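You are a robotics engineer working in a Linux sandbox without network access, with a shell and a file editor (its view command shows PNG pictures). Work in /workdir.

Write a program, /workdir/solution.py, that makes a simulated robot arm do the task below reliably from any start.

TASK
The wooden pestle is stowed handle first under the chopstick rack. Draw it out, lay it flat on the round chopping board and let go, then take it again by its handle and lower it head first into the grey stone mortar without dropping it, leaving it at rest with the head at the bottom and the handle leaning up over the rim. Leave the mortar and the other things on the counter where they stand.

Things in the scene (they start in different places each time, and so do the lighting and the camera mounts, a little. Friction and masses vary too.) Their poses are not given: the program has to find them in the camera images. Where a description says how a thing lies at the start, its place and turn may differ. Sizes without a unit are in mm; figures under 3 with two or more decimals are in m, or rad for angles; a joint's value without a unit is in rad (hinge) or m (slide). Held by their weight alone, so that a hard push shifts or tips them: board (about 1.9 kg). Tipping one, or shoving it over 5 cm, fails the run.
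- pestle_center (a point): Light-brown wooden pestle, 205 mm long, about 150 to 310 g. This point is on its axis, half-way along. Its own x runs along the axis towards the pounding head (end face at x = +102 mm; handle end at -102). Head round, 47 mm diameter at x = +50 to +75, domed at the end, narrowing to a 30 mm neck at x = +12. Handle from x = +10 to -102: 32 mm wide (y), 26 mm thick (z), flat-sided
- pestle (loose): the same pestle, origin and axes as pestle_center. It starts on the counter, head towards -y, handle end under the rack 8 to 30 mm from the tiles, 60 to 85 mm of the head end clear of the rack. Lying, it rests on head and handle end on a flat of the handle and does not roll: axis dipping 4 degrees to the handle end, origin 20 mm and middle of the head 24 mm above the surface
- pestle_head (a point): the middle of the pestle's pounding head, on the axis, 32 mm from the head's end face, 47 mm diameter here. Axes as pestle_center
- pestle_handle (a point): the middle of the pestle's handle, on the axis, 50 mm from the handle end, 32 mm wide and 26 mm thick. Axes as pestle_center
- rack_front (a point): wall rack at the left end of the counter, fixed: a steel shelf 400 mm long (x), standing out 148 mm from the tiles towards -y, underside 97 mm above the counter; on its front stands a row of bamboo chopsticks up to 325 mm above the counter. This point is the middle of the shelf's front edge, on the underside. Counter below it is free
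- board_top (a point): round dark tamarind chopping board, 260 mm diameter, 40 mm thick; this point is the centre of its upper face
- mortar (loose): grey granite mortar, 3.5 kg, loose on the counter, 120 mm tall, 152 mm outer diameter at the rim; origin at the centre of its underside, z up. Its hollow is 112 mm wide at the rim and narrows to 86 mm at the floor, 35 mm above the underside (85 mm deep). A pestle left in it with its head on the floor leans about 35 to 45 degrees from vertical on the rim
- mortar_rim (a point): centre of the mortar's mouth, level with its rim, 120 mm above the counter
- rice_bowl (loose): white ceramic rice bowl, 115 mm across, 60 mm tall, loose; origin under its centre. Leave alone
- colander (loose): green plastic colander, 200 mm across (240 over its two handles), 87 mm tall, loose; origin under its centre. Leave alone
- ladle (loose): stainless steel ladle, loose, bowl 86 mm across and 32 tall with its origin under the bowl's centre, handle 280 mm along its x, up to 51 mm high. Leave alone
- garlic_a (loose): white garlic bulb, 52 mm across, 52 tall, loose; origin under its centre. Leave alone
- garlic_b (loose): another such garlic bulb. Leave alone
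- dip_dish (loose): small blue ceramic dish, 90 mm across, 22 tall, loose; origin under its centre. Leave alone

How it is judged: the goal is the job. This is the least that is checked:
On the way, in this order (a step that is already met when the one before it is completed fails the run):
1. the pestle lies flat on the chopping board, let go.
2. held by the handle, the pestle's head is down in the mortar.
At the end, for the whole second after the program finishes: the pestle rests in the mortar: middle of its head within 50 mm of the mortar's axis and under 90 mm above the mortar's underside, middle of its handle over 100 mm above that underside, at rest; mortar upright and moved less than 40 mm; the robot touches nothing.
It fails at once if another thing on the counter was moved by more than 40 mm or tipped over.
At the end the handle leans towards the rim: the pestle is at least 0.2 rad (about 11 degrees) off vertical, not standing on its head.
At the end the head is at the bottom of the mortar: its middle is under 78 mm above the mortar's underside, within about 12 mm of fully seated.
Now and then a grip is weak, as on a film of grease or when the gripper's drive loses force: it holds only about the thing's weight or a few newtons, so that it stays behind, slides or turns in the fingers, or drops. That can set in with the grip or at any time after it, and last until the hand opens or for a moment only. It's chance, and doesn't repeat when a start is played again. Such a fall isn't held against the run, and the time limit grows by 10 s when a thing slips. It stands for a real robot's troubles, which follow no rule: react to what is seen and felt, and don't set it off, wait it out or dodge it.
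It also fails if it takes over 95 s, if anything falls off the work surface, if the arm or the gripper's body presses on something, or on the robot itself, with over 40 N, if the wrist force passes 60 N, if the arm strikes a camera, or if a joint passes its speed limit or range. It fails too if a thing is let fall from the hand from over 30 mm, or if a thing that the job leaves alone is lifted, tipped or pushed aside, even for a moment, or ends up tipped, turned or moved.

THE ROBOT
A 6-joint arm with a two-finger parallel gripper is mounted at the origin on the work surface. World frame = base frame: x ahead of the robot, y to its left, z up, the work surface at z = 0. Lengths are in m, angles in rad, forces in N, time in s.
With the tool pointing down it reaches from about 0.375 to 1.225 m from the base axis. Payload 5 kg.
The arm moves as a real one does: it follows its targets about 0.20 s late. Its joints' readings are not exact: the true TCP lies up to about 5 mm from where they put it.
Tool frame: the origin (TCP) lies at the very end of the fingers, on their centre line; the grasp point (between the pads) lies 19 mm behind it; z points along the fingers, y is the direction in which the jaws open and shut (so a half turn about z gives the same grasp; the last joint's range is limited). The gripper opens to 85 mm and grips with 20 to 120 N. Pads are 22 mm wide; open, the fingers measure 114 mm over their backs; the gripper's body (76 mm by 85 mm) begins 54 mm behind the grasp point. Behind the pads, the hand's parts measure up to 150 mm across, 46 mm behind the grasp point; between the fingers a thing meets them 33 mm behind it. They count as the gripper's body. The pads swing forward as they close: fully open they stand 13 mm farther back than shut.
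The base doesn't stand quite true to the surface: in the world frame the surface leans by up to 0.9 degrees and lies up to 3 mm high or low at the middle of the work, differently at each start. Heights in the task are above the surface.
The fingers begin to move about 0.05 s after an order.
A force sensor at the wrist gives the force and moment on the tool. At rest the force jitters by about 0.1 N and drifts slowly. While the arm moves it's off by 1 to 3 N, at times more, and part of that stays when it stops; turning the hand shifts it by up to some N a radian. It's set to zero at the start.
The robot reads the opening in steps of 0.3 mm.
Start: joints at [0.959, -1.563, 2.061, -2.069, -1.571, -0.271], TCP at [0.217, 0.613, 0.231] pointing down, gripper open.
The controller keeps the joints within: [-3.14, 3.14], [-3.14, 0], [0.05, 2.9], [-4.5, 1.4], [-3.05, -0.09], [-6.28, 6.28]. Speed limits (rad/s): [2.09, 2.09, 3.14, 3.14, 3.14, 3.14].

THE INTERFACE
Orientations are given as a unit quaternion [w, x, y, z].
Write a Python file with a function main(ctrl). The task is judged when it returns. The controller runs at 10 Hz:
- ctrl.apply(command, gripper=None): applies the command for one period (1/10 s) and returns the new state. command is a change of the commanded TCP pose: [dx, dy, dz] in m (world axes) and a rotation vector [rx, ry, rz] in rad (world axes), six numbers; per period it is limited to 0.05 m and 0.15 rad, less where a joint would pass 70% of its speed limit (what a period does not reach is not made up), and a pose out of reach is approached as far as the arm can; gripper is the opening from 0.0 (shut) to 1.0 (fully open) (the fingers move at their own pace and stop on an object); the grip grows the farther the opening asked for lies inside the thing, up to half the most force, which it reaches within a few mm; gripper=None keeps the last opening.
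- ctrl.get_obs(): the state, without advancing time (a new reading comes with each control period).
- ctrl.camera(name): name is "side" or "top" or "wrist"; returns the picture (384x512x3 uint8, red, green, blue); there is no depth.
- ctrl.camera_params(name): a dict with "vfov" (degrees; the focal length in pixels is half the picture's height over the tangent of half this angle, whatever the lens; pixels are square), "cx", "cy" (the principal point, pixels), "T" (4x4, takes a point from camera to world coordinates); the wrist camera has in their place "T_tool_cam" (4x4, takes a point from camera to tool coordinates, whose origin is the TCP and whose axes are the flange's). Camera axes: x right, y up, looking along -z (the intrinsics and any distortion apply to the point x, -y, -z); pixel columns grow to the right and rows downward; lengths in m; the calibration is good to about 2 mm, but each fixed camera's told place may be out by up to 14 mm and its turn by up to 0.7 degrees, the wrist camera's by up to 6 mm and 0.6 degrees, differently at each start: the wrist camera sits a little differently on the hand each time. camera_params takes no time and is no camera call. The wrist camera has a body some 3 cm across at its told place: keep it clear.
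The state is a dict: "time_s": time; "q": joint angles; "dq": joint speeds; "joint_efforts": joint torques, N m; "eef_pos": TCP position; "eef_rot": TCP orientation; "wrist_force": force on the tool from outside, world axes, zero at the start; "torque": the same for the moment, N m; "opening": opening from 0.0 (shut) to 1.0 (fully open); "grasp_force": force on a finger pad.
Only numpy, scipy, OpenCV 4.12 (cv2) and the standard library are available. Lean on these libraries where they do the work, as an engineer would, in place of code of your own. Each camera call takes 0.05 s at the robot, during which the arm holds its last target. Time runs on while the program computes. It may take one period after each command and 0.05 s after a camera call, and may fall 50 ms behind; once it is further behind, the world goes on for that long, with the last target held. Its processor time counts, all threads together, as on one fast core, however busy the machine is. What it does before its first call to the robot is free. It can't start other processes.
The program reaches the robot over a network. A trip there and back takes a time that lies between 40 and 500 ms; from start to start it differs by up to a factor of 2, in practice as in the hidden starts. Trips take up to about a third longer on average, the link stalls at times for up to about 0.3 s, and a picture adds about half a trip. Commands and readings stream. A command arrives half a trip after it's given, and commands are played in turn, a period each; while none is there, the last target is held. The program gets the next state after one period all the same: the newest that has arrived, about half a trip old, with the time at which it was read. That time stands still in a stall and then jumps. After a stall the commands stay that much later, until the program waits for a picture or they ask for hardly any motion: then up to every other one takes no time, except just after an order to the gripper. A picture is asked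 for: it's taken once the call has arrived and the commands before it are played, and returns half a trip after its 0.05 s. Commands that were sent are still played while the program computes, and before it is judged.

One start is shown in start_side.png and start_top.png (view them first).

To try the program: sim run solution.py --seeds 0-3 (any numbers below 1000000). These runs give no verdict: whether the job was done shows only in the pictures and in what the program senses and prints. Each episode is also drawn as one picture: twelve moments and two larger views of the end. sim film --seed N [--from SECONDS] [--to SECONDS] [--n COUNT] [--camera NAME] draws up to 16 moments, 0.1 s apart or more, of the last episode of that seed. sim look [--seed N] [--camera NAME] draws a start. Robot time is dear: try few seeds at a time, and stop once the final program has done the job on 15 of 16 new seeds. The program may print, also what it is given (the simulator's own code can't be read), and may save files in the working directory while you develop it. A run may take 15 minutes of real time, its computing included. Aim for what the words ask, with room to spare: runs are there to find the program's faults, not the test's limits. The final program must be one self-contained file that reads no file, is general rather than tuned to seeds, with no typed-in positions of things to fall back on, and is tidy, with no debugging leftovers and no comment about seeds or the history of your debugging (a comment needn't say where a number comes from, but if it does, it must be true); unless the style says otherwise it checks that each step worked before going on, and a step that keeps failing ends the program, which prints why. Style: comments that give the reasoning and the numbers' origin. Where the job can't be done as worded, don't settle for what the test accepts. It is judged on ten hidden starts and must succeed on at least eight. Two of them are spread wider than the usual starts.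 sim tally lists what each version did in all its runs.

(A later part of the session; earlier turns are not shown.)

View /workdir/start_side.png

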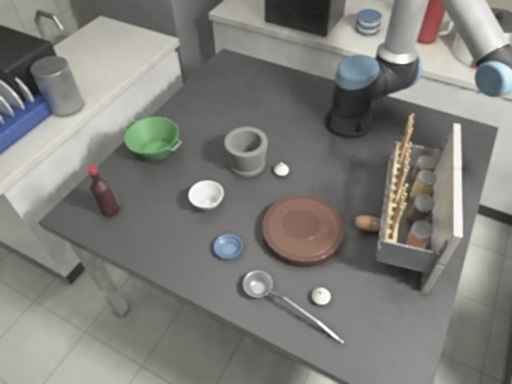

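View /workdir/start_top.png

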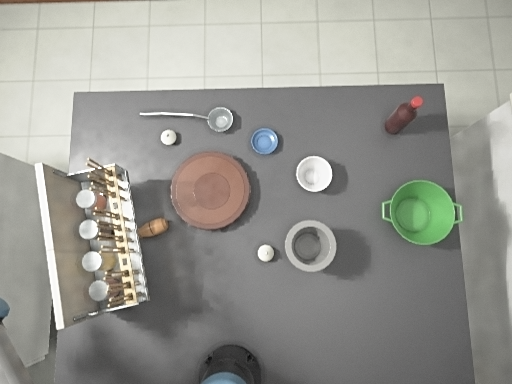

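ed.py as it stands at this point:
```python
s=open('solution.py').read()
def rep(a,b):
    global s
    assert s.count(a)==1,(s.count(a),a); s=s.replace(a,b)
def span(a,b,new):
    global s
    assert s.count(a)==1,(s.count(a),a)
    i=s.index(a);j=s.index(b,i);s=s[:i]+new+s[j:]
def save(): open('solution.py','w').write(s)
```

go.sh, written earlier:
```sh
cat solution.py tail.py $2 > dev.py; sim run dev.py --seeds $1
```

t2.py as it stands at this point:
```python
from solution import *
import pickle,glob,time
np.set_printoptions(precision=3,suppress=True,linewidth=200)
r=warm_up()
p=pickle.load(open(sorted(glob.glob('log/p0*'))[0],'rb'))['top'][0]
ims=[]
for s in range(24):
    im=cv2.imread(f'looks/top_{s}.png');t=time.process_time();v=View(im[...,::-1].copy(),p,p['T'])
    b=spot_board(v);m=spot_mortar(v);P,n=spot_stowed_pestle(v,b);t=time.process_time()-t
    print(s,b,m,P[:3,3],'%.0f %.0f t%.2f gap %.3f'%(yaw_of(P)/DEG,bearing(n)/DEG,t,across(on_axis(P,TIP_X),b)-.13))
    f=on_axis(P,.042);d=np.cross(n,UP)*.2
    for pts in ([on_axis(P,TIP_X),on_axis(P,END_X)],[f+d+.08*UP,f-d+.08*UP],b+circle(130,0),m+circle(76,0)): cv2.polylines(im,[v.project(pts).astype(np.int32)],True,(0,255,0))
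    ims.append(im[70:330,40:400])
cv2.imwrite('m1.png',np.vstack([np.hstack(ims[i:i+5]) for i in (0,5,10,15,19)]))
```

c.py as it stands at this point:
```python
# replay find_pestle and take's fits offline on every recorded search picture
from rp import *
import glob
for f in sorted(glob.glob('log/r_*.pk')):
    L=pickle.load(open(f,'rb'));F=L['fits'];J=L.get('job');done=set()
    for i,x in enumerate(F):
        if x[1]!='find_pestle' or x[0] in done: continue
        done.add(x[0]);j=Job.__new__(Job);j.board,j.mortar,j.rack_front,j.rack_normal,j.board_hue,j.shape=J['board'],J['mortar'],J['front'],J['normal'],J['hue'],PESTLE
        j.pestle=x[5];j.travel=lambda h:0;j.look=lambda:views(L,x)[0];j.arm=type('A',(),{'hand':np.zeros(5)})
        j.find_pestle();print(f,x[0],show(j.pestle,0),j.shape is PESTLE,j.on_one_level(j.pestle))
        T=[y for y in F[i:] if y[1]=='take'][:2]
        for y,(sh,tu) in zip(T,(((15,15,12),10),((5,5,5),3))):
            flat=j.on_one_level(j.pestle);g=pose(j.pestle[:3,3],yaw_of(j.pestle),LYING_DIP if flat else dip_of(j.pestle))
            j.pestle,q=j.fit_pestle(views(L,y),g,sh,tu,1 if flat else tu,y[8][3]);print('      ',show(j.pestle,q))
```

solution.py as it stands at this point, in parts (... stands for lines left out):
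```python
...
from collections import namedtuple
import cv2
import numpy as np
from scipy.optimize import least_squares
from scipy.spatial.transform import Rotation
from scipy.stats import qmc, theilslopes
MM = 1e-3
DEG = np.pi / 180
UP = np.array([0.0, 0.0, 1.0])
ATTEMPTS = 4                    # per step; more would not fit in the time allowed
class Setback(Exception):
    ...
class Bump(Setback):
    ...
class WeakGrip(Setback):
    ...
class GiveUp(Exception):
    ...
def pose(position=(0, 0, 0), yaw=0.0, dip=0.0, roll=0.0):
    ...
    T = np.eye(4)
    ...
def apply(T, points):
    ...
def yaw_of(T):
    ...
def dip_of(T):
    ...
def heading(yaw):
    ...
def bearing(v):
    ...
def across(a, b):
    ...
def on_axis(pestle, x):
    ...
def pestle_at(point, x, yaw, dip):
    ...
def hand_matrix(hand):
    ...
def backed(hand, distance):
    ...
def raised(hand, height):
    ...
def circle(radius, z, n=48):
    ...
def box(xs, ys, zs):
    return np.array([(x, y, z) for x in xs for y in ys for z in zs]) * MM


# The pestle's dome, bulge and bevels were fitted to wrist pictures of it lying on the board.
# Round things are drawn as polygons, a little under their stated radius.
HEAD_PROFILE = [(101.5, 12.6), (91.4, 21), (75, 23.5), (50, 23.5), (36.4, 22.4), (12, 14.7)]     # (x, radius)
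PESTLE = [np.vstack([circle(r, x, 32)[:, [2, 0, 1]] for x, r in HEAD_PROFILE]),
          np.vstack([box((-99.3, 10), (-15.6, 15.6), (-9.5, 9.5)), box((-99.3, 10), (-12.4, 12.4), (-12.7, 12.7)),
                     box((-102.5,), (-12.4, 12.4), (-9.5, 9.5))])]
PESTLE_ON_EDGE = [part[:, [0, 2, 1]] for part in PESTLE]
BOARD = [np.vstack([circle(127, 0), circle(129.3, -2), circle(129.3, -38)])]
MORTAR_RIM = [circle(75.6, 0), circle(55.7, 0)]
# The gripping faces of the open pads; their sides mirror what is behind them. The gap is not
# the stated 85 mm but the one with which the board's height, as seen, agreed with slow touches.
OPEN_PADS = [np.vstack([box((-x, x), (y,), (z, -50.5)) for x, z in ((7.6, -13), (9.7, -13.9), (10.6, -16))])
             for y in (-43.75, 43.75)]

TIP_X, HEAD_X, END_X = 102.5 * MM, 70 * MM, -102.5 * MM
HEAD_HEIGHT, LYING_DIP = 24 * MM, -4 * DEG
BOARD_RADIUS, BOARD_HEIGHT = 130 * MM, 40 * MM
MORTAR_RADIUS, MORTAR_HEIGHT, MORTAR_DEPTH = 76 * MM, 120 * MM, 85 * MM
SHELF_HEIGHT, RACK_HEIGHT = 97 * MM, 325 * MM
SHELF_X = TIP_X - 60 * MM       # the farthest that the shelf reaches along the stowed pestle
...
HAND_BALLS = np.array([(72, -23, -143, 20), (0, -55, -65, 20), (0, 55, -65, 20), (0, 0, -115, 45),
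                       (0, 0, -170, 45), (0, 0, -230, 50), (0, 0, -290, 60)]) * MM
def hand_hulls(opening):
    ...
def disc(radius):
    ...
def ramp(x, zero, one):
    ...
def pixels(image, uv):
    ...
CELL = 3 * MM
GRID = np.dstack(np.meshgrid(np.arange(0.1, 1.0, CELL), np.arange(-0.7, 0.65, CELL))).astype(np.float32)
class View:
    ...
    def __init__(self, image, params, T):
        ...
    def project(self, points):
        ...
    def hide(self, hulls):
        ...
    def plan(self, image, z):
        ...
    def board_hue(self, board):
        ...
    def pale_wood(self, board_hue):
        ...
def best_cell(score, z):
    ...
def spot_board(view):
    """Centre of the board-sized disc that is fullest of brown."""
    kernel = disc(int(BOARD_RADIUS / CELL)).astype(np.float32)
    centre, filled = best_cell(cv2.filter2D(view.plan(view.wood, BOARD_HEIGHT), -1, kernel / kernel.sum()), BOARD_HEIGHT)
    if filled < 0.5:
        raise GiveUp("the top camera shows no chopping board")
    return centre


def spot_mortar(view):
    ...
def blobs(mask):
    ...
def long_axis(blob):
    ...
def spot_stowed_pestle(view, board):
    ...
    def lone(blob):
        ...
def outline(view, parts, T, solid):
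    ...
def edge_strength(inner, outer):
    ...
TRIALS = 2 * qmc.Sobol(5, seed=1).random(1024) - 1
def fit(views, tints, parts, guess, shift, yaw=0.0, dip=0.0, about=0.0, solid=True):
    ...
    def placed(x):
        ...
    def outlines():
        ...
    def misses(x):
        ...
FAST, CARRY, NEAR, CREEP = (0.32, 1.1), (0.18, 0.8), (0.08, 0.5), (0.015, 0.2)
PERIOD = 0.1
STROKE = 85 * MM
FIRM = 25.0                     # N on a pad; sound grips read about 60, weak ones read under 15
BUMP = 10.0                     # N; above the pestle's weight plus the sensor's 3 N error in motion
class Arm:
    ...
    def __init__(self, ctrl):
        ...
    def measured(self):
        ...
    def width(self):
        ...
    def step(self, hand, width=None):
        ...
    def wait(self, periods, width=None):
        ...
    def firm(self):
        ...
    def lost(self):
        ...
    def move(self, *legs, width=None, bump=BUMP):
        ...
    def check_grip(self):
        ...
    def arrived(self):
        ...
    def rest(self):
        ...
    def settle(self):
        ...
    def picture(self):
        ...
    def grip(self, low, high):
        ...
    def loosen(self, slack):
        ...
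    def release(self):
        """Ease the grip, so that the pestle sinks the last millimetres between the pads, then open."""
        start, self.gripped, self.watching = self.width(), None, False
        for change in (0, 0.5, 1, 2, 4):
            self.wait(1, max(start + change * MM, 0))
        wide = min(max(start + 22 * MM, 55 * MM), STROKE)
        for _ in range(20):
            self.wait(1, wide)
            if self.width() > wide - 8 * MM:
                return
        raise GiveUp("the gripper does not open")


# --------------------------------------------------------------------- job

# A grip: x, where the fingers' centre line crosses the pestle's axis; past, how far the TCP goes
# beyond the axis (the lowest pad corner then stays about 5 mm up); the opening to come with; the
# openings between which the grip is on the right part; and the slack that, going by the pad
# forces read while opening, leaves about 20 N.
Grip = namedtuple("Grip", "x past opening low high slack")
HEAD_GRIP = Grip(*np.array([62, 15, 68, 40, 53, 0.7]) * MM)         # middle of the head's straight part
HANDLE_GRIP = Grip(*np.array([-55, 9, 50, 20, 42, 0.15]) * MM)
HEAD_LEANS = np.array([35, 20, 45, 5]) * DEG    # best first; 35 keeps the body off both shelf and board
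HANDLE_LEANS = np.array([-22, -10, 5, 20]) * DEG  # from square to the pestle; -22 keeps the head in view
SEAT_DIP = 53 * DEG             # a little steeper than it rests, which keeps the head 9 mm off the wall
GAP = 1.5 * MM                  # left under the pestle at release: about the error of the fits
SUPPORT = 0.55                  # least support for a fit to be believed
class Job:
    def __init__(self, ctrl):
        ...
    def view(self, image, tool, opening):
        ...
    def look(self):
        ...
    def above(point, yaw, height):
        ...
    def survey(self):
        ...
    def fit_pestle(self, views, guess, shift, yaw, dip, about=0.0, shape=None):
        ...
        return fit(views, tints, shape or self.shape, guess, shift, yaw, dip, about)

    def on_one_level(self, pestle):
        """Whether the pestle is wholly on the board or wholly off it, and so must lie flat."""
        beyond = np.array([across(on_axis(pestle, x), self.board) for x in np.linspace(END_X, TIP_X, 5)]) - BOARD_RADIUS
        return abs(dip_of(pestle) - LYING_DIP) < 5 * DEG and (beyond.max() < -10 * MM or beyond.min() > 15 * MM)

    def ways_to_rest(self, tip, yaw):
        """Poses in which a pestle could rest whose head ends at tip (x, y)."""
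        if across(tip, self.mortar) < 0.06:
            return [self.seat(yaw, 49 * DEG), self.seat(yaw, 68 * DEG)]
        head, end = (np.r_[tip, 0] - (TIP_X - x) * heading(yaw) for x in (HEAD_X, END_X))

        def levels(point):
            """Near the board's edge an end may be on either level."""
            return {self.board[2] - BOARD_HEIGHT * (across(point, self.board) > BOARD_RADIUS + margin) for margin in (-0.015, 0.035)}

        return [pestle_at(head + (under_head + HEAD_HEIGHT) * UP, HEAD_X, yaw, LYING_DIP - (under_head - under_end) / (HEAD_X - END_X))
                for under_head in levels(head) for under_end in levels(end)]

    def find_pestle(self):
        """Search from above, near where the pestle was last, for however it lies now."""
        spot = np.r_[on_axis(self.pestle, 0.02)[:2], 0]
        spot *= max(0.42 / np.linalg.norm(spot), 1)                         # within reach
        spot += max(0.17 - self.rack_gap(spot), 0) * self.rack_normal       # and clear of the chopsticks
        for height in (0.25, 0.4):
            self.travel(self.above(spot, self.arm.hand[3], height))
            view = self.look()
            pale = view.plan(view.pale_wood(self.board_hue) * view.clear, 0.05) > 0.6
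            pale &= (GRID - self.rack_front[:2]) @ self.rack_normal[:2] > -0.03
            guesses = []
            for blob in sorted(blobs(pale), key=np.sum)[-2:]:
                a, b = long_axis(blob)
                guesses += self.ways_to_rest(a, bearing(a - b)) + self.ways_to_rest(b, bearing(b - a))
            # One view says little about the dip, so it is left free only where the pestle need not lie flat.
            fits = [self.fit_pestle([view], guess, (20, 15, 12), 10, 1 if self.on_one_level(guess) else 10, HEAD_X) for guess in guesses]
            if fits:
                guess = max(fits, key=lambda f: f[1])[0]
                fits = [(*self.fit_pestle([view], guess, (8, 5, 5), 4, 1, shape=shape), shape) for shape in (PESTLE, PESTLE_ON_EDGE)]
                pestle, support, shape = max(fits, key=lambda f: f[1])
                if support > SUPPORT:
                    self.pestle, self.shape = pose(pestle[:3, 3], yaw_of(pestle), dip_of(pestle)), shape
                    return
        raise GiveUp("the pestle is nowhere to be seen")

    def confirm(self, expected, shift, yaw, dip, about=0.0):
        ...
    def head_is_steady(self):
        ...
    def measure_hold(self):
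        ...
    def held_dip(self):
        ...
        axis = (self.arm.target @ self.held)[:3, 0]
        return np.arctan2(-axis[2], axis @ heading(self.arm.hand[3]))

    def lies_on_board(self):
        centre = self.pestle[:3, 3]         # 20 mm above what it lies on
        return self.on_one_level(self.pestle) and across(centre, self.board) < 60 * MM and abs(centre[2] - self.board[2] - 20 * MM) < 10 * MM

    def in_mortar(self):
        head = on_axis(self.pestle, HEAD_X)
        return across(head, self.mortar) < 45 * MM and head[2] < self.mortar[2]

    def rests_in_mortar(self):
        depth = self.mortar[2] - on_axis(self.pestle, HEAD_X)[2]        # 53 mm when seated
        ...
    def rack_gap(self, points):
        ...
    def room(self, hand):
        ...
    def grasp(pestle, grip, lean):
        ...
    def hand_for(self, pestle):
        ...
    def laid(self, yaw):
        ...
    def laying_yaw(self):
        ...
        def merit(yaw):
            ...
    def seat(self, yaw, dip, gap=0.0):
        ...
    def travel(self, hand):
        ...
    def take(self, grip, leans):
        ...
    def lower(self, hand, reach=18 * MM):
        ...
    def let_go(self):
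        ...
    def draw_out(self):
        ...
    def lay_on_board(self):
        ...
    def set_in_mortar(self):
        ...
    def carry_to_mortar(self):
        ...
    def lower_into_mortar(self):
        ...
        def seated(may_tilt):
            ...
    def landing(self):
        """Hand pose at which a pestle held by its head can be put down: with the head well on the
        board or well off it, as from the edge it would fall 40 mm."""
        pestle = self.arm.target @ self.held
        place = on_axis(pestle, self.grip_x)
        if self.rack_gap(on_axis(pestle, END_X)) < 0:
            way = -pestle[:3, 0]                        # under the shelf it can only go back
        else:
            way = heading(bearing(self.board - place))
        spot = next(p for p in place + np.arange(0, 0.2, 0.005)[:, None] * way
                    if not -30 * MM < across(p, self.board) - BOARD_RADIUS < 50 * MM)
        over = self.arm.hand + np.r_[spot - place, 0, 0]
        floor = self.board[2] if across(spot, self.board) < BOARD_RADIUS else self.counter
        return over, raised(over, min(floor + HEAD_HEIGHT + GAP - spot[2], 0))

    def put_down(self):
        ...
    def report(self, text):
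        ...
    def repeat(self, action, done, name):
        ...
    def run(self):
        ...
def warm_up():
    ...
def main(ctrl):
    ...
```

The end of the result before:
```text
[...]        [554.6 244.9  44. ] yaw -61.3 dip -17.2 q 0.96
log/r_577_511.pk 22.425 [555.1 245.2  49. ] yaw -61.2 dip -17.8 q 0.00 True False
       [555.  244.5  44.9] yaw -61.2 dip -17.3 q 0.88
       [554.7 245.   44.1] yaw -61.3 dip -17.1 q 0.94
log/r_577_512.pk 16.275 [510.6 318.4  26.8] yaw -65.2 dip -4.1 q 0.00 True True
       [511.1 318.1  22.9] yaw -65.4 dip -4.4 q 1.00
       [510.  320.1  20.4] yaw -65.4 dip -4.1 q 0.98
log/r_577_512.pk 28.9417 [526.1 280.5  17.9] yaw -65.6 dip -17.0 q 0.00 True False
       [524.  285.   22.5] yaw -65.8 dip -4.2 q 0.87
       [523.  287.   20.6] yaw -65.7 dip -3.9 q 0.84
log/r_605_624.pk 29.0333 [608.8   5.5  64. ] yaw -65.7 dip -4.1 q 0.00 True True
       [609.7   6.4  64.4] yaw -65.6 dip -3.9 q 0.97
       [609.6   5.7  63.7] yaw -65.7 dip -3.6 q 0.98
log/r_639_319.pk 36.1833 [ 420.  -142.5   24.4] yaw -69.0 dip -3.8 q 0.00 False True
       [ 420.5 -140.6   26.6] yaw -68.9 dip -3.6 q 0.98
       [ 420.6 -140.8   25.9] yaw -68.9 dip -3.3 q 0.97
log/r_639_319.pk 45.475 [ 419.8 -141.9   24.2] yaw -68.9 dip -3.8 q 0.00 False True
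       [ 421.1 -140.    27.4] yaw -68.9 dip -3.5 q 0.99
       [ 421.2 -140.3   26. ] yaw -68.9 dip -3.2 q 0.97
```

```bash
cd /workdir; python3 - <<'E'
from ed import *
rep("PESTLE_ON_EDGE = [part[:, [0, 2, 1]] for part in PESTLE]\n","PESTLE_ROLLS = [[apply(pose(roll=roll * DEG), part) for part in PESTLE] for roll in (0, 45, 90, 135)]   # after a fall\n")
rep("for shape in (PESTLE, PESTLE_ON_EDGE)]","for shape in PESTLE_ROLLS]")
span('''        """Whether the pestle is wholly on''',"    def ways_to_rest",'''        """Whether the pestle is off the board, or on it but for the end of its handle, and so must lie flat."""
        beyond = np.array([across(on_axis(pestle, x), self.board) for x in np.linspace(END_X, TIP_X, 5)]) - BOARD_RADIUS
        return abs(dip_of(pestle) - LYING_DIP) < 5 * DEG and (beyond[1:].max() < -10 * MM or beyond.min() > 15 * MM)

''')
span("        centre = self.pestle[:3, 3] ","    def in_mortar",'''        centre = self.pestle[:3, 3]         # 20 mm above what it lies on
        return (self.on_one_level(self.pestle) and abs(centre[2] - self.board[2] - 20 * MM) < 10 * MM
                and across(centre, self.board) < 60 * MM and across(on_axis(self.pestle, END_X), self.board) < BOARD_RADIUS)

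''')
rep("- BOARD_RADIUS < 50 * MM)","- BOARD_RADIUS < 58 * MM)")
rep("as from the edge it would fall 40 mm.","as from the edge it would fall 40 mm, and the fingers need room to open.")
save()
E
sed -i 's/j.shape is PESTLE/[s is j.shape for s in PESTLE_ROLLS].index(True)/' c.py; python3 c.py | grep -A2 "463_389\|577_511\|639_319"
time (for s in $(seq 100 199); do f=$(sim look --seed $s --camera top | awk '{print $2}'); mv $f looks/top_$s.png; done)
cat > t3.py <<'E'
from solution import *
import solution,pickle,glob
p=pickle.load(open(sorted(glob.glob('log/p0*'))[0],'rb'))['top'][0]
sc=[];bc=solution.best_cell
def b2(s,z):
    r=bc(s,z);sc.append(r[1]);return r
solution.best_cell=b2
R=[];ims=[]
for s in range(100,200):
    im=cv2.imread(f'looks/top_{s}.png');v=View(im[...,::-1].copy(),p,p['T'])
    b=spot_board(v);m=spot_mortar(v);P,n=spot_stowed_pestle(v,b)
    w=v.plan(((v.rgb.min(2)>.52)&(v.wood<.3)).astype(np.float32),.03)>.5
    w=cv2.morphologyEx(w.astype(np.uint8),cv2.MORPH_OPEN,disc(5));k,lab,st,cen=cv2.connectedComponentsWithStats(w)
    G=[apply(np.linalg.inv(P),np.r_[GRID[int(c[1]),int(c[0])],.03]) for c,a in zip(cen,st) if 120<a[4]<400]
    G=[g for g in G if .03<g[0]<.33];g=min(G,key=lambda g:abs(g[1])) if G else np.r_[0,1,0]
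    R.append([s,sc[-2],sc[-1],*b[:2],*m[:2],*P[:2,3],yaw_of(P)/DEG,(yaw_of(P)-bearing(n))/DEG,across(on_axis(P,TIP_X),b)-.13,across(b,m),g[0],abs(g[1])])
    f=on_axis(P,.042);d=np.cross(n,UP)*.2
    for pts in ([on_axis(P,TIP_X),on_axis(P,END_X)],[f+d+.08*UP,f-d+.08*UP],m+circle(76,0)): cv2.polylines(im,[v.project(pts).astype(np.int32)],True,(0,255,0))
    cv2.putText(im,str(s),(45,90),0,.6,(0,0,255),2);ims.append(cv2.resize(im[70:330,40:400],None,fx=.56,fy=.56,interpolation=cv2.INTER_AREA))
np.set_printoptions(precision=3,suppress=True,linewidth=200);R=np.array(R);print(R.min(0));print(R.max(0));print(R[np.argsort(R[:,-1])[:8]][:,[0,-2,-1]]);print(R[np.argsort(R[:,11])[:5]][:,[0,11]])
cv2.imwrite('m1.png',np.vstack([np.hstack(ims[i:i+10]) for i in range(0,100,10)]))
E
python3 t3.py
```

View /workdir/m1.png

```text
log/r_463_389.pk 35.775 [459.7  78.1  68.8] yaw -133.9 dip -2.4 q 0.00 3 True
       [459.4  79.9  64.9] yaw -133.9 dip -2.5 q 0.99
       [459.1  79.8  64.2] yaw -133.8 dip -2.5 q 0.99
--
log/r_577_511.pk 16.9167 [555.2 245.3  49. ] yaw -61.2 dip -17.8 q 0.00 0 False
       [555.3 244.1  45.2] yaw -61.3 dip -17.3 q 0.90
       [554.6 244.9  44. ] yaw -61.3 dip -17.2 q 0.96
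log/r_577_511.pk 22.425 [555.1 245.2  49. ] yaw -61.2 dip -17.8 q 0.00 0 False
       [555.  244.5  44.9] yaw -61.2 dip -17.3 q 0.88
       [554.7 245.   44.1] yaw -61.3 dip -17.1 q 0.94
--
log/r_639_319.pk 36.1833 [ 420.  -142.5   24.4] yaw -69.0 dip -3.8 q 0.00 2 True
       [ 420.5 -140.6   26.6] yaw -68.9 dip -3.6 q 0.98
       [ 420.6 -140.8   25.9] yaw -68.9 dip -3.3 q 0.97
log/r_639_319.pk 45.475 [ 419.8 -141.9   24.2] yaw -68.9 dip -3.8 q 0.00 2 True
       [ 421.1 -140.    27.4] yaw -68.9 dip -3.5 q 0.99
       [ 421.2 -140.3   26. ] yaw -68.9 dip -3.2 q 0.97
[ 100.       0.679    0.577    0.409   -0.163    0.28    -0.442    0.349    0.233 -128.346  -19.1      0.037    0.224    0.       0.006]
[199.      0.965   0.753   0.703   0.119   0.679  -0.151   0.657   0.402 -63.254  22.676   0.311   0.501   0.315   1.   ]
[[110.      0.303   0.006]
 [194.      0.237   0.055]
 [130.      0.278   0.055]
 [152.      0.256   0.063]
 [184.      0.244   0.075]
 [138.      0.111   0.08 ]
 [102.      0.177   0.091]
 [153.      0.202   0.098]]
[[135.      0.037]
 [179.      0.038]
 [182.      0.041]
 [132.      0.043]
 [189.      0.05 ]]

real	4m36.890s
user	0m3.256s
sys	0m0.997s
```

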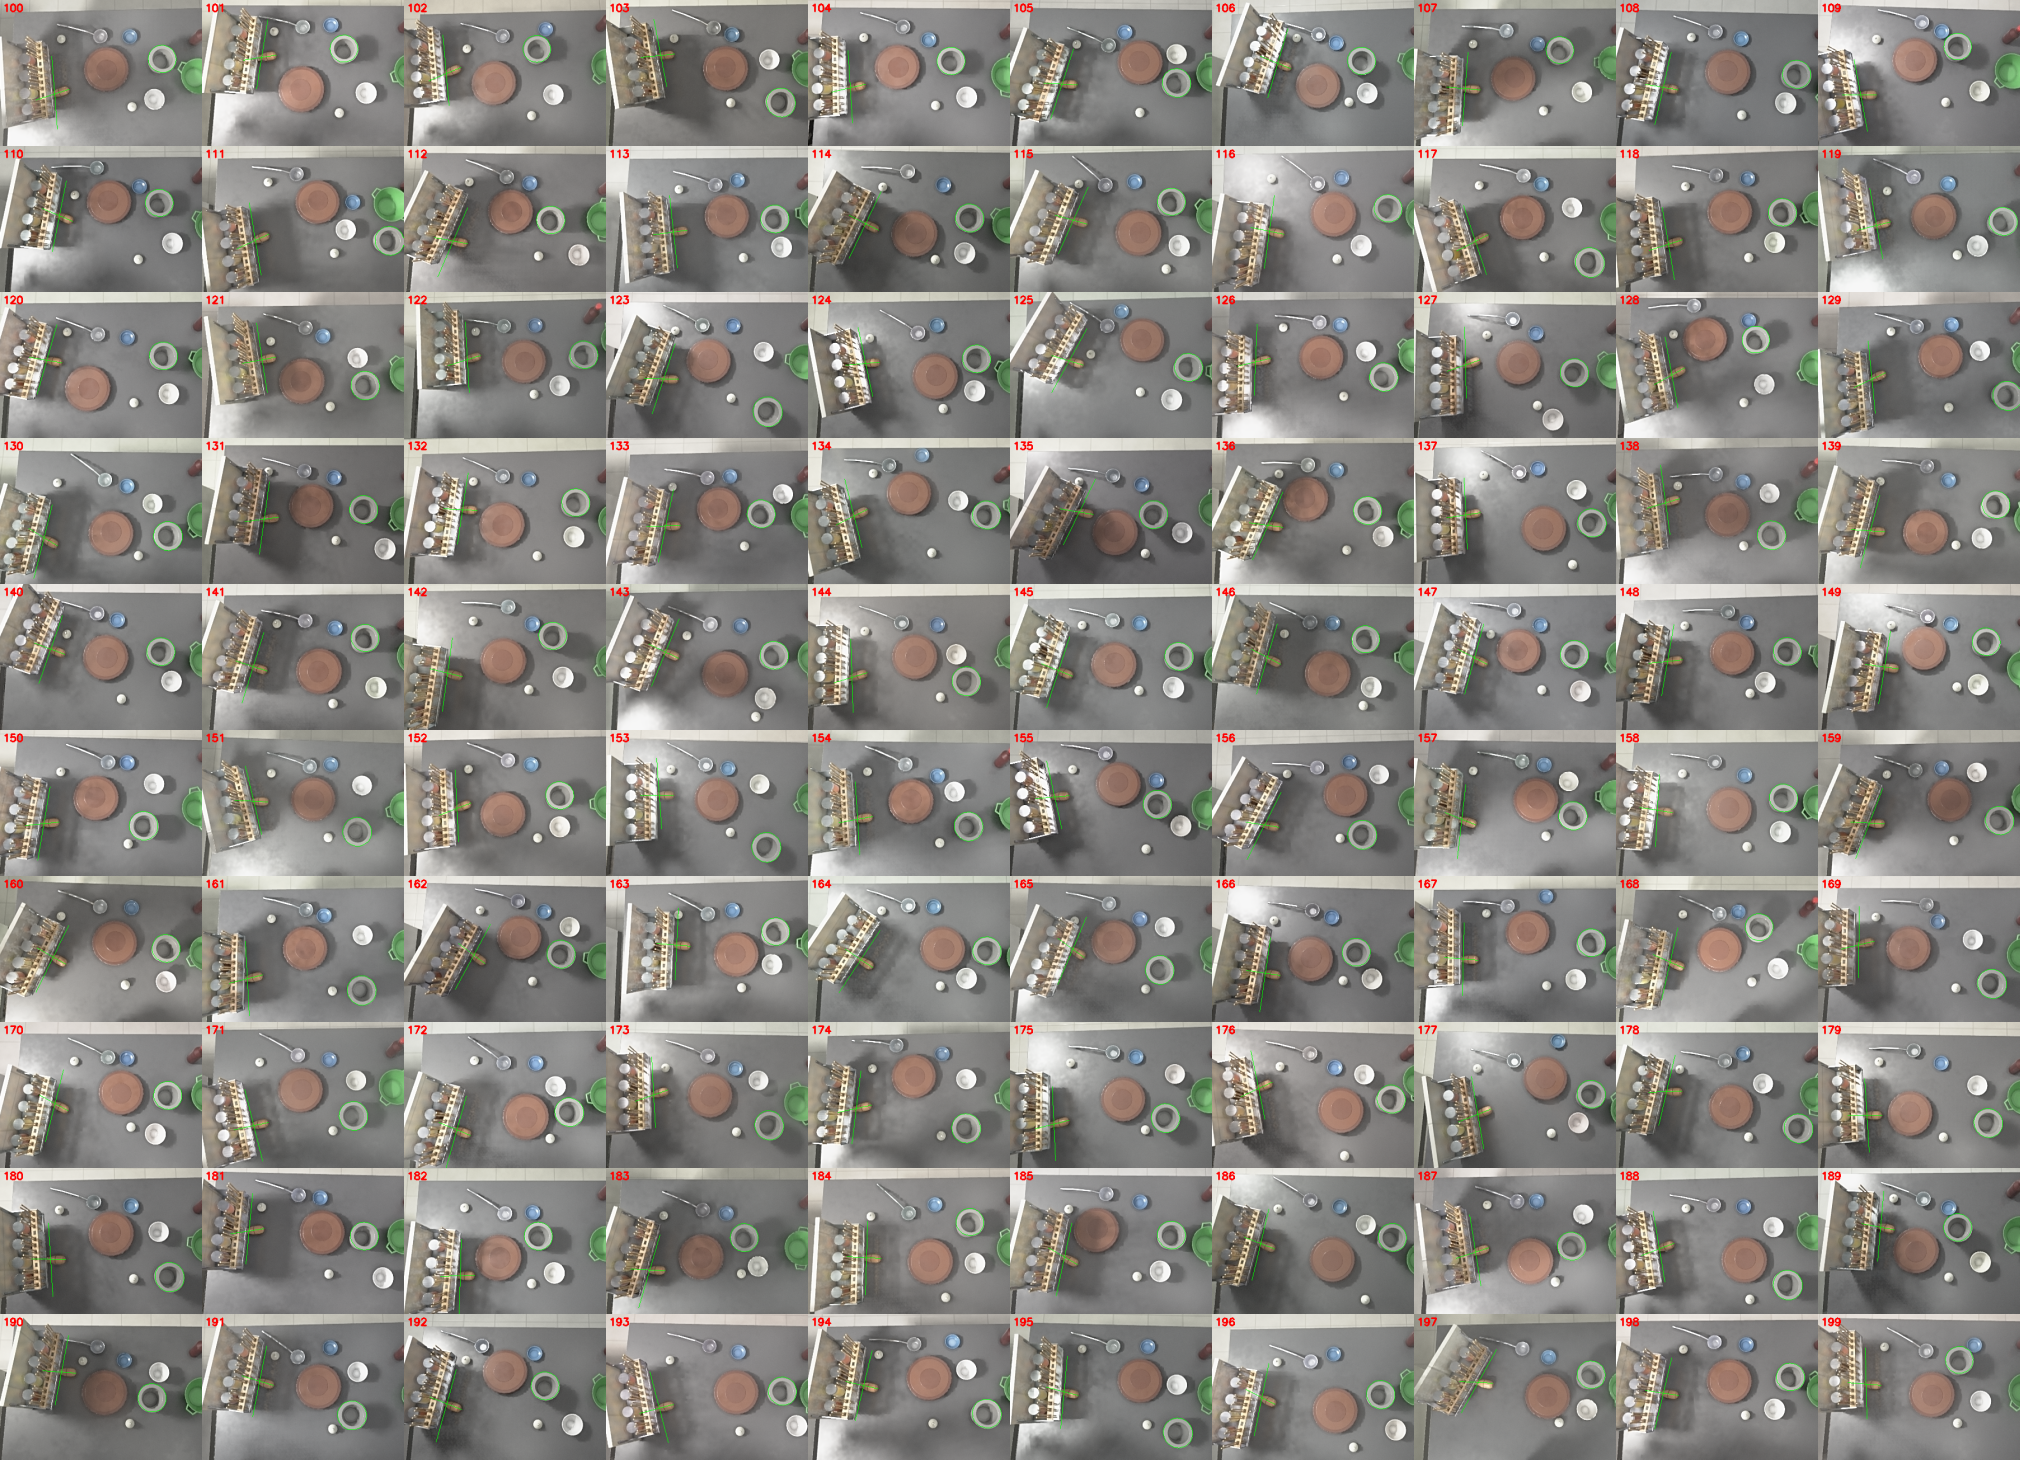

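```bash
cd /workdir; python3 - <<'E'
from ed import *
rep('''        raise GiveUp("the top camera shows no chopping board")
    return centre
''','''        raise GiveUp("the top camera shows no chopping board")
    return fit([view], [view.wood], BOARD, pose(centre), (20, 20, 0))[0][:3, 3]
''')
rep('''"""Centre of the board-sized disc that is fullest of brown."""''','''"""The board-sized disc that is fullest of brown, then its edge, as glare can bleach one side."""''')
rep("[62, 15, 68, 40","[62, 15, 63, 40")
rep("wide = min(max(start + 22 * MM, 55 * MM), STROKE)","wide = min(max(start + 18 * MM, 50 * MM), STROKE)")
rep("if self.width() > wide - 8 * MM:","if self.width() > wide - 6 * MM:")
save()
E
python3 t3.py | head -2; for s in 138 125 168 142 135 197; do sh go.sh $s; done
```

```text
[ 100.       0.679    0.577    0.408   -0.16     0.28    -0.442    0.349    0.233 -128.346  -19.1      0.033    0.226    0.       0.006]
[199.      0.965   0.753   0.708   0.124   0.679  -0.151   0.657   0.402 -63.254  22.676   0.308   0.509   0.315   1.   ]
seed 138: ran (44.96 s, 0.32 s of it while the program computed)
  peaks (forces smoothed over 0.04 s; joint_speed as a share of its limit): {'wrist_N': 9.88, 'joint_speed': 0.35}
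  printed:
      0.0 spot_board p=[522.9 -59.3  40. ] yaw 0.0 dip -0.0 q=0.94 d=[-0.1 -1.3  0. ] ddip -0.0
      7.2 survey p=[ 0.2 -6.1  1.7] yaw 0.2 dip -0.0 q=0.72 d=[ 0.2 -6.1  1.7] ddip -0.0
      7.2 survey p=[526.7 -56.6  39.9] yaw 0.0 dip -0.0 q=0.88 d=[ 3.8  2.7 -0.1] ddip -0.0
      7.2 survey p=[ 398.1 -300.2  123.3] yaw 0.0 dip -0.0 q=0.89 d=[-2.7 -4.9  3.4] ddip -0.0
      log 526_398 hue 19.174057
      9.2 take p=[604.  329.   17.3] yaw -76.2 dip -4.6 q=0.97 d=[-2.3  4.4  1.4] ddip -0.6
      10.3 take p=[603.1 330.1  15.9] yaw -76.2 dip -4.2 q=0.95 d=[-1.4 -0.6 -1. ] ddip -0.2
      15.2 head_is_steady p=[641.3 176.7  91.5] yaw -76.2 dip -16.2 q=0.74 d=[-0.7  0.4  0.3] ddip 0.8
      17.8 head_is_steady p=[527.8 -59.2 111.4] yaw -76.1 dip -7.4 q=0.73 d=[2.5 0.4 1. ] ddip -3.4
      24.8 confirm p=[526.8 -54.9  62.4] yaw -75.4 dip -4.7 q=0.99 d=[-1.6  0.5  3.5] ddip -0.7
    25.1 s: the pestle is flat on the board.
      26.3 take p=[528.  -52.6  65.6] yaw -75.3 dip -3.3 q=0.97 d=[-1.6  1.6  4. ] ddip 0.7
      27.4 take p=[527.5 -53.6  63.9] yaw -75.3 dip -3.2 q=0.98 d=[ 0.7 -0.7 -1. ] ddip 0.8
      30.4 measure_hold p=[527.1 -52.9  86.4] yaw -75.3 dip -5.0 q=0.93 d=[-0.8 -0.1 -3.9] ddip -1.8
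      34.7 measure_hold p=[ 371.3 -279.7  252.9] yaw -37.0 dip 52.6 q=0.91 d=[-0.7  0.2  0.5] ddip -0.4
      36.7 measure_hold p=[ 370.5 -279.4  145.9] yaw -37.0 dip 52.6 q=0.91 d=[ 0.1 -0.1 -1.2] ddip -0.4
      43.1 confirm p=[ 376.6 -281.8  128. ] yaw -36.6 dip 47.8 q=0.88 d=[-2.3  2.1  6.1] ddip -1.2
    43.5 s: the pestle is resting in the mortar.
seed 138 drawn, picture: /workdir/pics/film_34_138.png
1 run
seed 125: ran (45.18 s, 0.42 s of it while the program computed)
  peaks (forces smoothed over 0.04 s; joint_speed as a share of its limit): {'wrist_N': 9.3, 'joint_speed': 0.31}
  printed:
      0.0 spot_board p=[ 673.1 -158.8   40. ] yaw 0.0 dip -0.0 q=1.00 d=[6.1 1.2 0. ] ddip -0.0
      7.9 survey p=[-1.7  3.2  1.2] yaw 0.3 dip -0.0 q=0.69 d=[-1.7  3.2  1.2] ddip -0.0
      7.9 survey p=[ 682.  -159.5   43.1] yaw 0.0 dip -0.0 q=0.87 d=[ 9.  -0.6  3.1] ddip -0.0
      7.9 survey p=[ 498.5 -404.   121.6] yaw 0.0 dip -0.0 q=1.00 d=[-0.5 -0.4 -1.5] ddip -0.0
      log 682_498 hue 18.411108
      10.2 take p=[573.5 284.3  23.7] yaw -108.8 dip -4.0 q=0.98 d=[1.2 5.5 3.6] ddip 0.0
      11.3 take p=[573.9 285.3  22.1] yaw -108.8 dip -3.7 q=0.95 d=[-1.3  0.1 -1.9] ddip 0.3
      16.3 head_is_steady p=[522.8 134.9  95.3] yaw -108.8 dip -16.6 q=0.83 d=[-0.8  0.3 -1.1] ddip 0.4
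      19.1 head_is_steady p=[ 681.7 -159.   117.3] yaw -108.8 dip -3.7 q=0.83 d=[-0.3 -0.1 -0.1] ddip 0.3
      25.7 confirm p=[ 682.7 -160.1   63.7] yaw -108.4 dip -4.1 q=0.99 d=[0.4 0.8 1.5] ddip -0.1
    26.1 s: the pestle is flat on the board.
      27.3 take p=[ 683.4 -159.5   63.9] yaw -108.3 dip -3.7 q=0.99 d=[-0.8  0.3  0.6] ddip 0.3
      28.4 take p=[ 683.1 -159.5   63.5] yaw -108.3 dip -3.8 q=0.99 d=[ 0.1 -0.3 -0.3] ddip 0.2
      31.3 measure_hold p=[ 683.4 -158.9   88.8] yaw -108.3 dip -4.1 q=0.98 d=[-0.6  0.2  0.4] ddip -0.2
      35.5 measure_hold p=[ 471.6 -382.   252.7] yaw -39.1 dip 52.6 q=0.96 d=[-0.4 -0.  -1. ] ddip -0.4
      37.4 measure_hold p=[ 472.5 -382.9  144.9] yaw -39.0 dip 52.8 q=0.97 d=[0.2 0.1 0.3] ddip -0.2
      43.4 confirm p=[ 475.  -384.7  122.4] yaw -39.3 dip 46.4 q=0.98 d=[-0.9 -0.   3.6] ddip -2.6
    43.7 s: the pestle is resting in the mortar.
seed 125 drawn, picture: /workdir/pics/film_35_125.png
1 run
seed 168: ran (44.24 s, 0.45 s of it while the program computed)
  peaks (forces smoothed over 0.04 s; joint_speed as a share of its limit): {'wrist_N': 11.75, 'joint_speed': 0.35}
  printed:
      0.0 spot_board p=[555.6  -4.5  40. ] yaw 0.0 dip -0.0 q=0.94 d=[-3.4  2.5  0. ] ddip -0.0
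      7.2 survey p=[-1.3  4.  -0.5] yaw 0.2 dip -0.0 q=0.52 d=[-1.3  4.  -0.5] ddip -0.0
      7.2 survey p=[ 5.672e+02 -2.000e-01  4.220e+01] yaw 0.0 dip -0.0 q=0.82 d=[11.6  4.2  2.2] ddip -0.0
      7.2 survey p=[ 679.5 -231.9  121. ] yaw 0.0 dip -0.0 q=1.00 d=[-2.1 -4.1 -1.2] ddip -0.0
      log 567_679 hue 19.128784
      9.1 take p=[492.7 302.3  28.3] yaw -110.6 dip -3.8 q=0.98 d=[-4.3 -1.2  9.3] ddip 0.2
      10.2 take p=[494.2 304.4  25.6] yaw -110.7 dip -3.4 q=0.96 d=[-2.7  0.6 -3.1] ddip 0.6
      15.2 head_is_steady p=[436.9 153.3  96.7] yaw -110.7 dip -20.2 q=1.00 d=[ 1.1 -0.1  0.3] ddip -3.2
      17.5 head_is_steady p=[5.672e+02 4.000e-01 1.161e+02] yaw -130.7 dip -3.8 q=0.88 d=[-0.6 -0.1 -0.3] ddip 0.2
      24.2 confirm p=[ 5.667e+02 -1.000e-01  6.430e+01] yaw -131.0 dip -4.6 q=0.95 d=[ 0.2 -0.5  3. ] ddip -0.6
    24.6 s: the pestle is flat on the board.
      25.8 take p=[564.3  -1.1  59.9] yaw -130.7 dip -5.1 q=0.88 d=[ 2.1 -1.4 -5.6] ddip -1.1
      26.9 take p=[565.8  -1.   62.8] yaw -131.1 dip -3.4 q=0.97 d=[-0.8  1.5  3.4] ddip 0.6
      29.8 measure_hold p=[5.67e+02 2.00e-01 9.00e+01] yaw -131.1 dip -2.8 q=0.83 d=[-1.6  0.3  3.2] ddip 0.7
      34.6 measure_hold p=[ 646.9 -220.4  253.4] yaw -19.0 dip 52.9 q=0.95 d=[-0.   0.  -0.6] ddip -0.1
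      36.6 measure_hold p=[ 647.4 -220.8  143.9] yaw -18.8 dip 52.8 q=0.95 d=[ 0.   0.  -0.2] ddip -0.2
      42.5 confirm p=[ 651.6 -224.2  121.2] yaw -19.0 dip 45.8 q=0.88 d=[ 0.4 -1.8  5.1] ddip -3.2
    42.8 s: the pestle is resting in the mortar.
seed 168 drawn, picture: /workdir/pics/film_36_168.png
1 run
seed 142: ran (43.65 s, 0.39 s of it while the program computed)
  peaks (forces smoothed over 0.04 s; joint_speed as a share of its limit): {'wrist_N': 9.7, 'joint_speed': 0.36}
  printed:
      0.0 spot_board p=[509.7  42.8  40. ] yaw 0.0 dip -0.0 q=1.00 d=[1.7 1.8 0. ] ddip -0.0
      7.0 survey p=[-4.5  1.8 -1. ] yaw -0.2 dip -0.0 q=0.63 d=[-4.5  1.8 -1. ] ddip -0.0
      7.0 survey p=[517.9  28.9  43.1] yaw 0.0 dip -0.0 q=0.87 d=[  8.3 -13.8   3.1] ddip -0.0
      7.0 survey p=[ 639.1 -252.4  119.5] yaw 0.0 dip -0.0 q=1.00 d=[-0.2 -3.6 -3.5] ddip -0.0
      log 517_639 hue 18.630829
      8.9 take p=[454.5 366.6  25.9] yaw -106.2 dip -3.1 q=0.91 d=[-4.9 -0.1  5.4] ddip 0.9
      10.0 take p=[454.7 367.3  24.5] yaw -106.3 dip -2.9 q=0.92 d=[-0.8 -0.  -2.5] ddip 1.1
      15.0 head_is_steady p=[408.7 210.7  96.1] yaw -106.3 dip -20.5 q=0.72 d=[ 3.4 -0.2  1.2] ddip -3.5
      17.4 head_is_steady p=[517.6  30.  119.8] yaw -106.3 dip -1.4 q=0.89 d=[-0.8 -0.4 -0. ] ddip 2.6
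      24.2 confirm p=[519.1  29.2  61.9] yaw -106.5 dip -3.2 q=0.99 d=[-0.7  1.1 -0.3] ddip 0.8
    24.6 s: the pestle is flat on the board.
      25.8 take p=[519.8  29.7  61.6] yaw -106.2 dip -4.0 q=0.97 d=[-0.7  0.2 -0.2] ddip 0.0
      27.0 take p=[519.2  29.7  61.2] yaw -106.1 dip -4.1 q=0.97 d=[ 0.1 -0.6 -0.5] ddip -0.1
      29.9 measure_hold p=[518.7  30.2  87.8] yaw -106.1 dip -3.2 q=0.93 d=[-0.3 -0.5  2.6] ddip 0.9
      34.1 measure_hold p=[ 607.4 -239.4  252.6] yaw -21.6 dip 53.1 q=0.98 d=[-0.8  0.3  0.4] ddip 0.1
      36.2 measure_hold p=[ 606.9 -239.7  140.8] yaw -21.5 dip 51.1 q=0.93 d=[ 1.  -0.1 -3.3] ddip -2.0
      41.9 confirm p=[ 606.  -240.   108.7] yaw -22.2 dip 43.9 q=0.91 d=[ 4.4 -1.3 -4.7] ddip -5.1
    42.2 s: the pestle is resting in the mortar.
seed 142 drawn, picture: /workdir/pics/film_37_142.png
1 run
seed 135: ran (56.48 s, 0.77 s of it while the program computed)
  peaks (forces smoothed over 0.04 s; joint_speed as a share of its limit): {'wrist_N': 18.75, 'joint_speed': 0.46}
  printed:
      0.0 spot_board p=[427.6 -17.6  40. ] yaw 0.0 dip -0.0 q=0.92 d=[0.6 4.4 0. ] ddip -0.0
      6.9 survey p=[-3.1 -1.1  6.3] yaw -0.1 dip -0.0 q=0.70 d=[-3.1 -1.1  6.3] ddip -0.0
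      6.9 survey p=[439.2 -10.7  41.4] yaw 0.0 dip -0.0 q=0.94 d=[11.6  6.9  1.4] ddip -0.0
      6.9 survey p=[ 523.3 -227.1  122.9] yaw 0.0 dip -0.0 q=0.91 d=[-2.3 -2.   1.5] ddip -0.0
      log 439_523 hue 19.199104
      8.8 take p=[561.3 219.5  16.5] yaw -100.7 dip -4.7 q=1.00 d=[-2.5  2.1 -0.8] ddip -0.7
      9.9 take p=[561.3 220.5  15. ] yaw -100.7 dip -4.5 q=0.96 d=[-1.  -0.2 -0.9] ddip -0.5
      14.8 head_is_steady p=[531.4  64.6  87.6] yaw -100.7 dip -17.8 q=0.85 d=[-1.4 -0.3 -1.5] ddip -0.8
      17.5 head_is_steady p=[443.9 -12.8 112.2] yaw -40.8 dip -8.9 q=0.79 d=[4.4 1.4 1.6] ddip -4.9
      24.4 confirm p=[436.6  -9.1  61.7] yaw -40.6 dip -5.7 q=0.97 d=[-3.  -0.5  1.4] ddip -1.7
    24.8 s: the pestle is flat on the board.
      25.9 take p=[437.3  -8.3  64.8] yaw -40.7 dip -3.2 q=0.98 d=[0.2 1.2 3.9] ddip 0.8
      27.1 take p=[438.3  -9.2  63.1] yaw -40.7 dip -2.6 q=0.98 d=[ 1.3 -0.  -0.5] ddip 1.4
      30.1 measure_hold p=[436.7  -6.7  79.8] yaw -40.7 dip 3.4 q=0.93 d=[-2.8  1.  -2.2] ddip 6.0
    30.5 s: the pestle did not come up with the hand.
      36.9 find_pestle p=[438.1  -8.3  61.7] yaw -40.3 dip -4.4 q=0.99 d=[-3.8  5.7  2. ] ddip -0.4
      36.9 find_pestle p=[438.3  -9.5  52.5] yaw 143.5 dip -3.8 q=0.60 d=[-8.7  5.5 -7.7] ddip 0.2
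      36.9 find_pestle p=[438.   -8.2  62.2] yaw -40.3 dip -4.7 q=0.99 d=[-0.   0.   0.5] ddip -0.3
      36.9 find_pestle p=[437.8  -8.4  60.6] yaw -40.1 dip -4.7 q=0.95 d=[-0.2 -0.3 -1.1] ddip -0.3
      36.9 find_pestle p=[438.2  -8.1  62.2] yaw -40.5 dip -4.7 q=0.75 d=[0.  0.2 0.5] ddip -0.3
      36.9 find_pestle p=[437.9  -8.   61.7] yaw -40.4 dip -4.5 q=0.91 d=[-0.3  0.1  0. ] ddip -0.1
      38.6 take p=[438.8  -7.6  64.5] yaw -40.4 dip -3.0 q=0.99 d=[0.4 1.  3.2] ddip 1.0
      39.7 take p=[439.7  -8.5  63. ] yaw -40.4 dip -2.7 q=0.98 d=[ 1.2 -0.1 -0.4] ddip 1.3
      42.7 measure_hold p=[438.7  -7.4  86.6] yaw -40.4 dip -3.8 q=0.98 d=[-1.4  0.3 -2.2] ddip -1.1
      46.1 measure_hold p=[ 488.8 -211.7  248.3] yaw -23.5 dip 49.3 q=0.85 d=[ 1.3  0.1 -9. ] ddip -3.7
      48.2 measure_hold p=[ 490.4 -212.9  145.7] yaw -23.5 dip 50.8 q=0.90 d=[-0.8 -0.2 -3.8] ddip -2.2
      54.6 confirm p=[ 492.5 -209.5  113.7] yaw -25.5 dip 43.7 q=0.94 d=[ 3.2  2.1 -3.4] ddip -5.2
    55.0 s: the pestle is resting in the mortar.
seed 135 drawn, picture: /workdir/pics/film_38_135.png
1 run
seed 197: ran (54.57 s, 0.57 s of it while the program computed)
  peaks (forces smoothed over 0.04 s; joint_speed as a share of its limit): {'wrist_N': 21.44, 'joint_speed': 0.4}
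  printed:
      0.0 spot_board p=[ 470.  -149.1   40. ] yaw 0.0 dip -0.0 q=0.98 d=[-2.  -1.1  0. ] ddip -0.0
      7.6 survey p=[-0.4 -0.9  5. ] yaw 0.3 dip -0.0 q=0.71 d=[-0.4 -0.9  5. ] ddip -0.0
      7.6 survey p=[ 486.9 -149.4   44.9] yaw 0.0 dip -0.0 q=0.81 d=[17.  -0.2  4.9] ddip -0.0
      7.6 survey p=[ 593.4 -389.5  126. ] yaw 0.0 dip -0.0 q=1.00 d=[-3.6 -1.3  1.1] ddip -0.0
      log 486_593 hue 18.146622
      9.6 take p=[577.8 272.8  21.2] yaw -101.7 dip -4.6 q=0.97 d=[ 3.2 -3.9 -0.2] ddip -0.6
      10.8 take p=[577.7 273.   19.7] yaw -102.0 dip -4.5 q=0.99 d=[-0.3 -0.5 -0.9] ddip -0.5
      15.6 head_is_steady p=[544.8 116.4  92.4] yaw -102.0 dip -18.5 q=0.97 d=[-0.1  0.5 -0.9] ddip -1.5
      18.2 head_is_steady p=[ 487.  -147.4  120.5] yaw -102.0 dip -1.6 q=1.00 d=[-1.8 -0.3 -0.8] ddip 2.4
      24.7 confirm p=[ 487.5 -150.6   65.9] yaw -101.9 dip -5.1 q=0.98 d=[1.1 0.8 1.8] ddip -1.1
    25.0 s: the pestle is flat on the board.
      26.2 take p=[ 489.1 -149.3   68. ] yaw -101.8 dip -3.4 q=0.99 d=[-1.5  1.2  2.9] ddip 0.6
      27.3 take p=[ 488.7 -150.3   67.6] yaw -101.9 dip -2.5 q=0.99 d=[ 1.  -0.   0.9] ddip 1.5
    29.6 s: the grip went weak.
      34.9 find_pestle p=[ 489.3 -152.1   66.5] yaw -101.6 dip -4.2 q=1.00 d=[-4.6  1.9  3. ] ddip -0.2
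      34.9 find_pestle p=[ 488.8 -153.3   59.1] yaw 73.2 dip -3.8 q=0.48 d=[-11.3  -7.3  -4.4] ddip 0.2
      34.9 find_pestle p=[ 489.3 -152.1   66.7] yaw -101.5 dip -4.3 q=1.00 d=[-0.  -0.   0.2] ddip -0.1
      34.9 find_pestle p=[ 488.9 -151.8   65.9] yaw -101.2 dip -4.2 q=0.91 d=[-0.3 -0.5 -0.6] ddip -0.0
      34.9 find_pestle p=[ 488.7 -152.1   66.5] yaw -101.1 dip -4.4 q=0.84 d=[ 0.1 -0.6  0. ] ddip -0.3
      34.9 find_pestle p=[ 489.5 -151.9   65.6] yaw -101.7 dip -4.4 q=0.83 d=[-0.3  0.1 -0.9] ddip -0.2
      36.5 take p=[ 490.8 -150.6   67.4] yaw -101.5 dip -3.4 q=0.99 d=[-1.7  1.1  1.5] ddip 0.6
      37.6 take p=[ 490.4 -151.3   66.9] yaw -101.7 dip -2.9 q=0.99 d=[ 0.7 -0.1  0.4] ddip 1.1
      40.5 measure_hold p=[ 490.5 -150.2   90.5] yaw -101.7 dip -4.8 q=0.96 d=[-1.1  0.  -2.9] ddip -1.9
      44.4 measure_hold p=[ 563.8 -370.   253.8] yaw -33.4 dip 51.5 q=0.96 d=[ 0.4 -0.2 -3. ] ddip -1.4
      46.4 measure_hold p=[ 564.7 -370.6  149.8] yaw -33.3 dip 53.0 q=0.98 d=[-0.7  0.   0.1] ddip -0.0
      52.8 confirm p=[ 567.8 -372.3  124.7] yaw -32.9 dip 48.6 q=0.98 d=[ 0.5  0.6 -0.7] ddip -0.4
    53.1 s: the pestle is resting in the mortar.
seed 197 drawn, picture: /workdir/pics/film_39_197.png
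1 run
```

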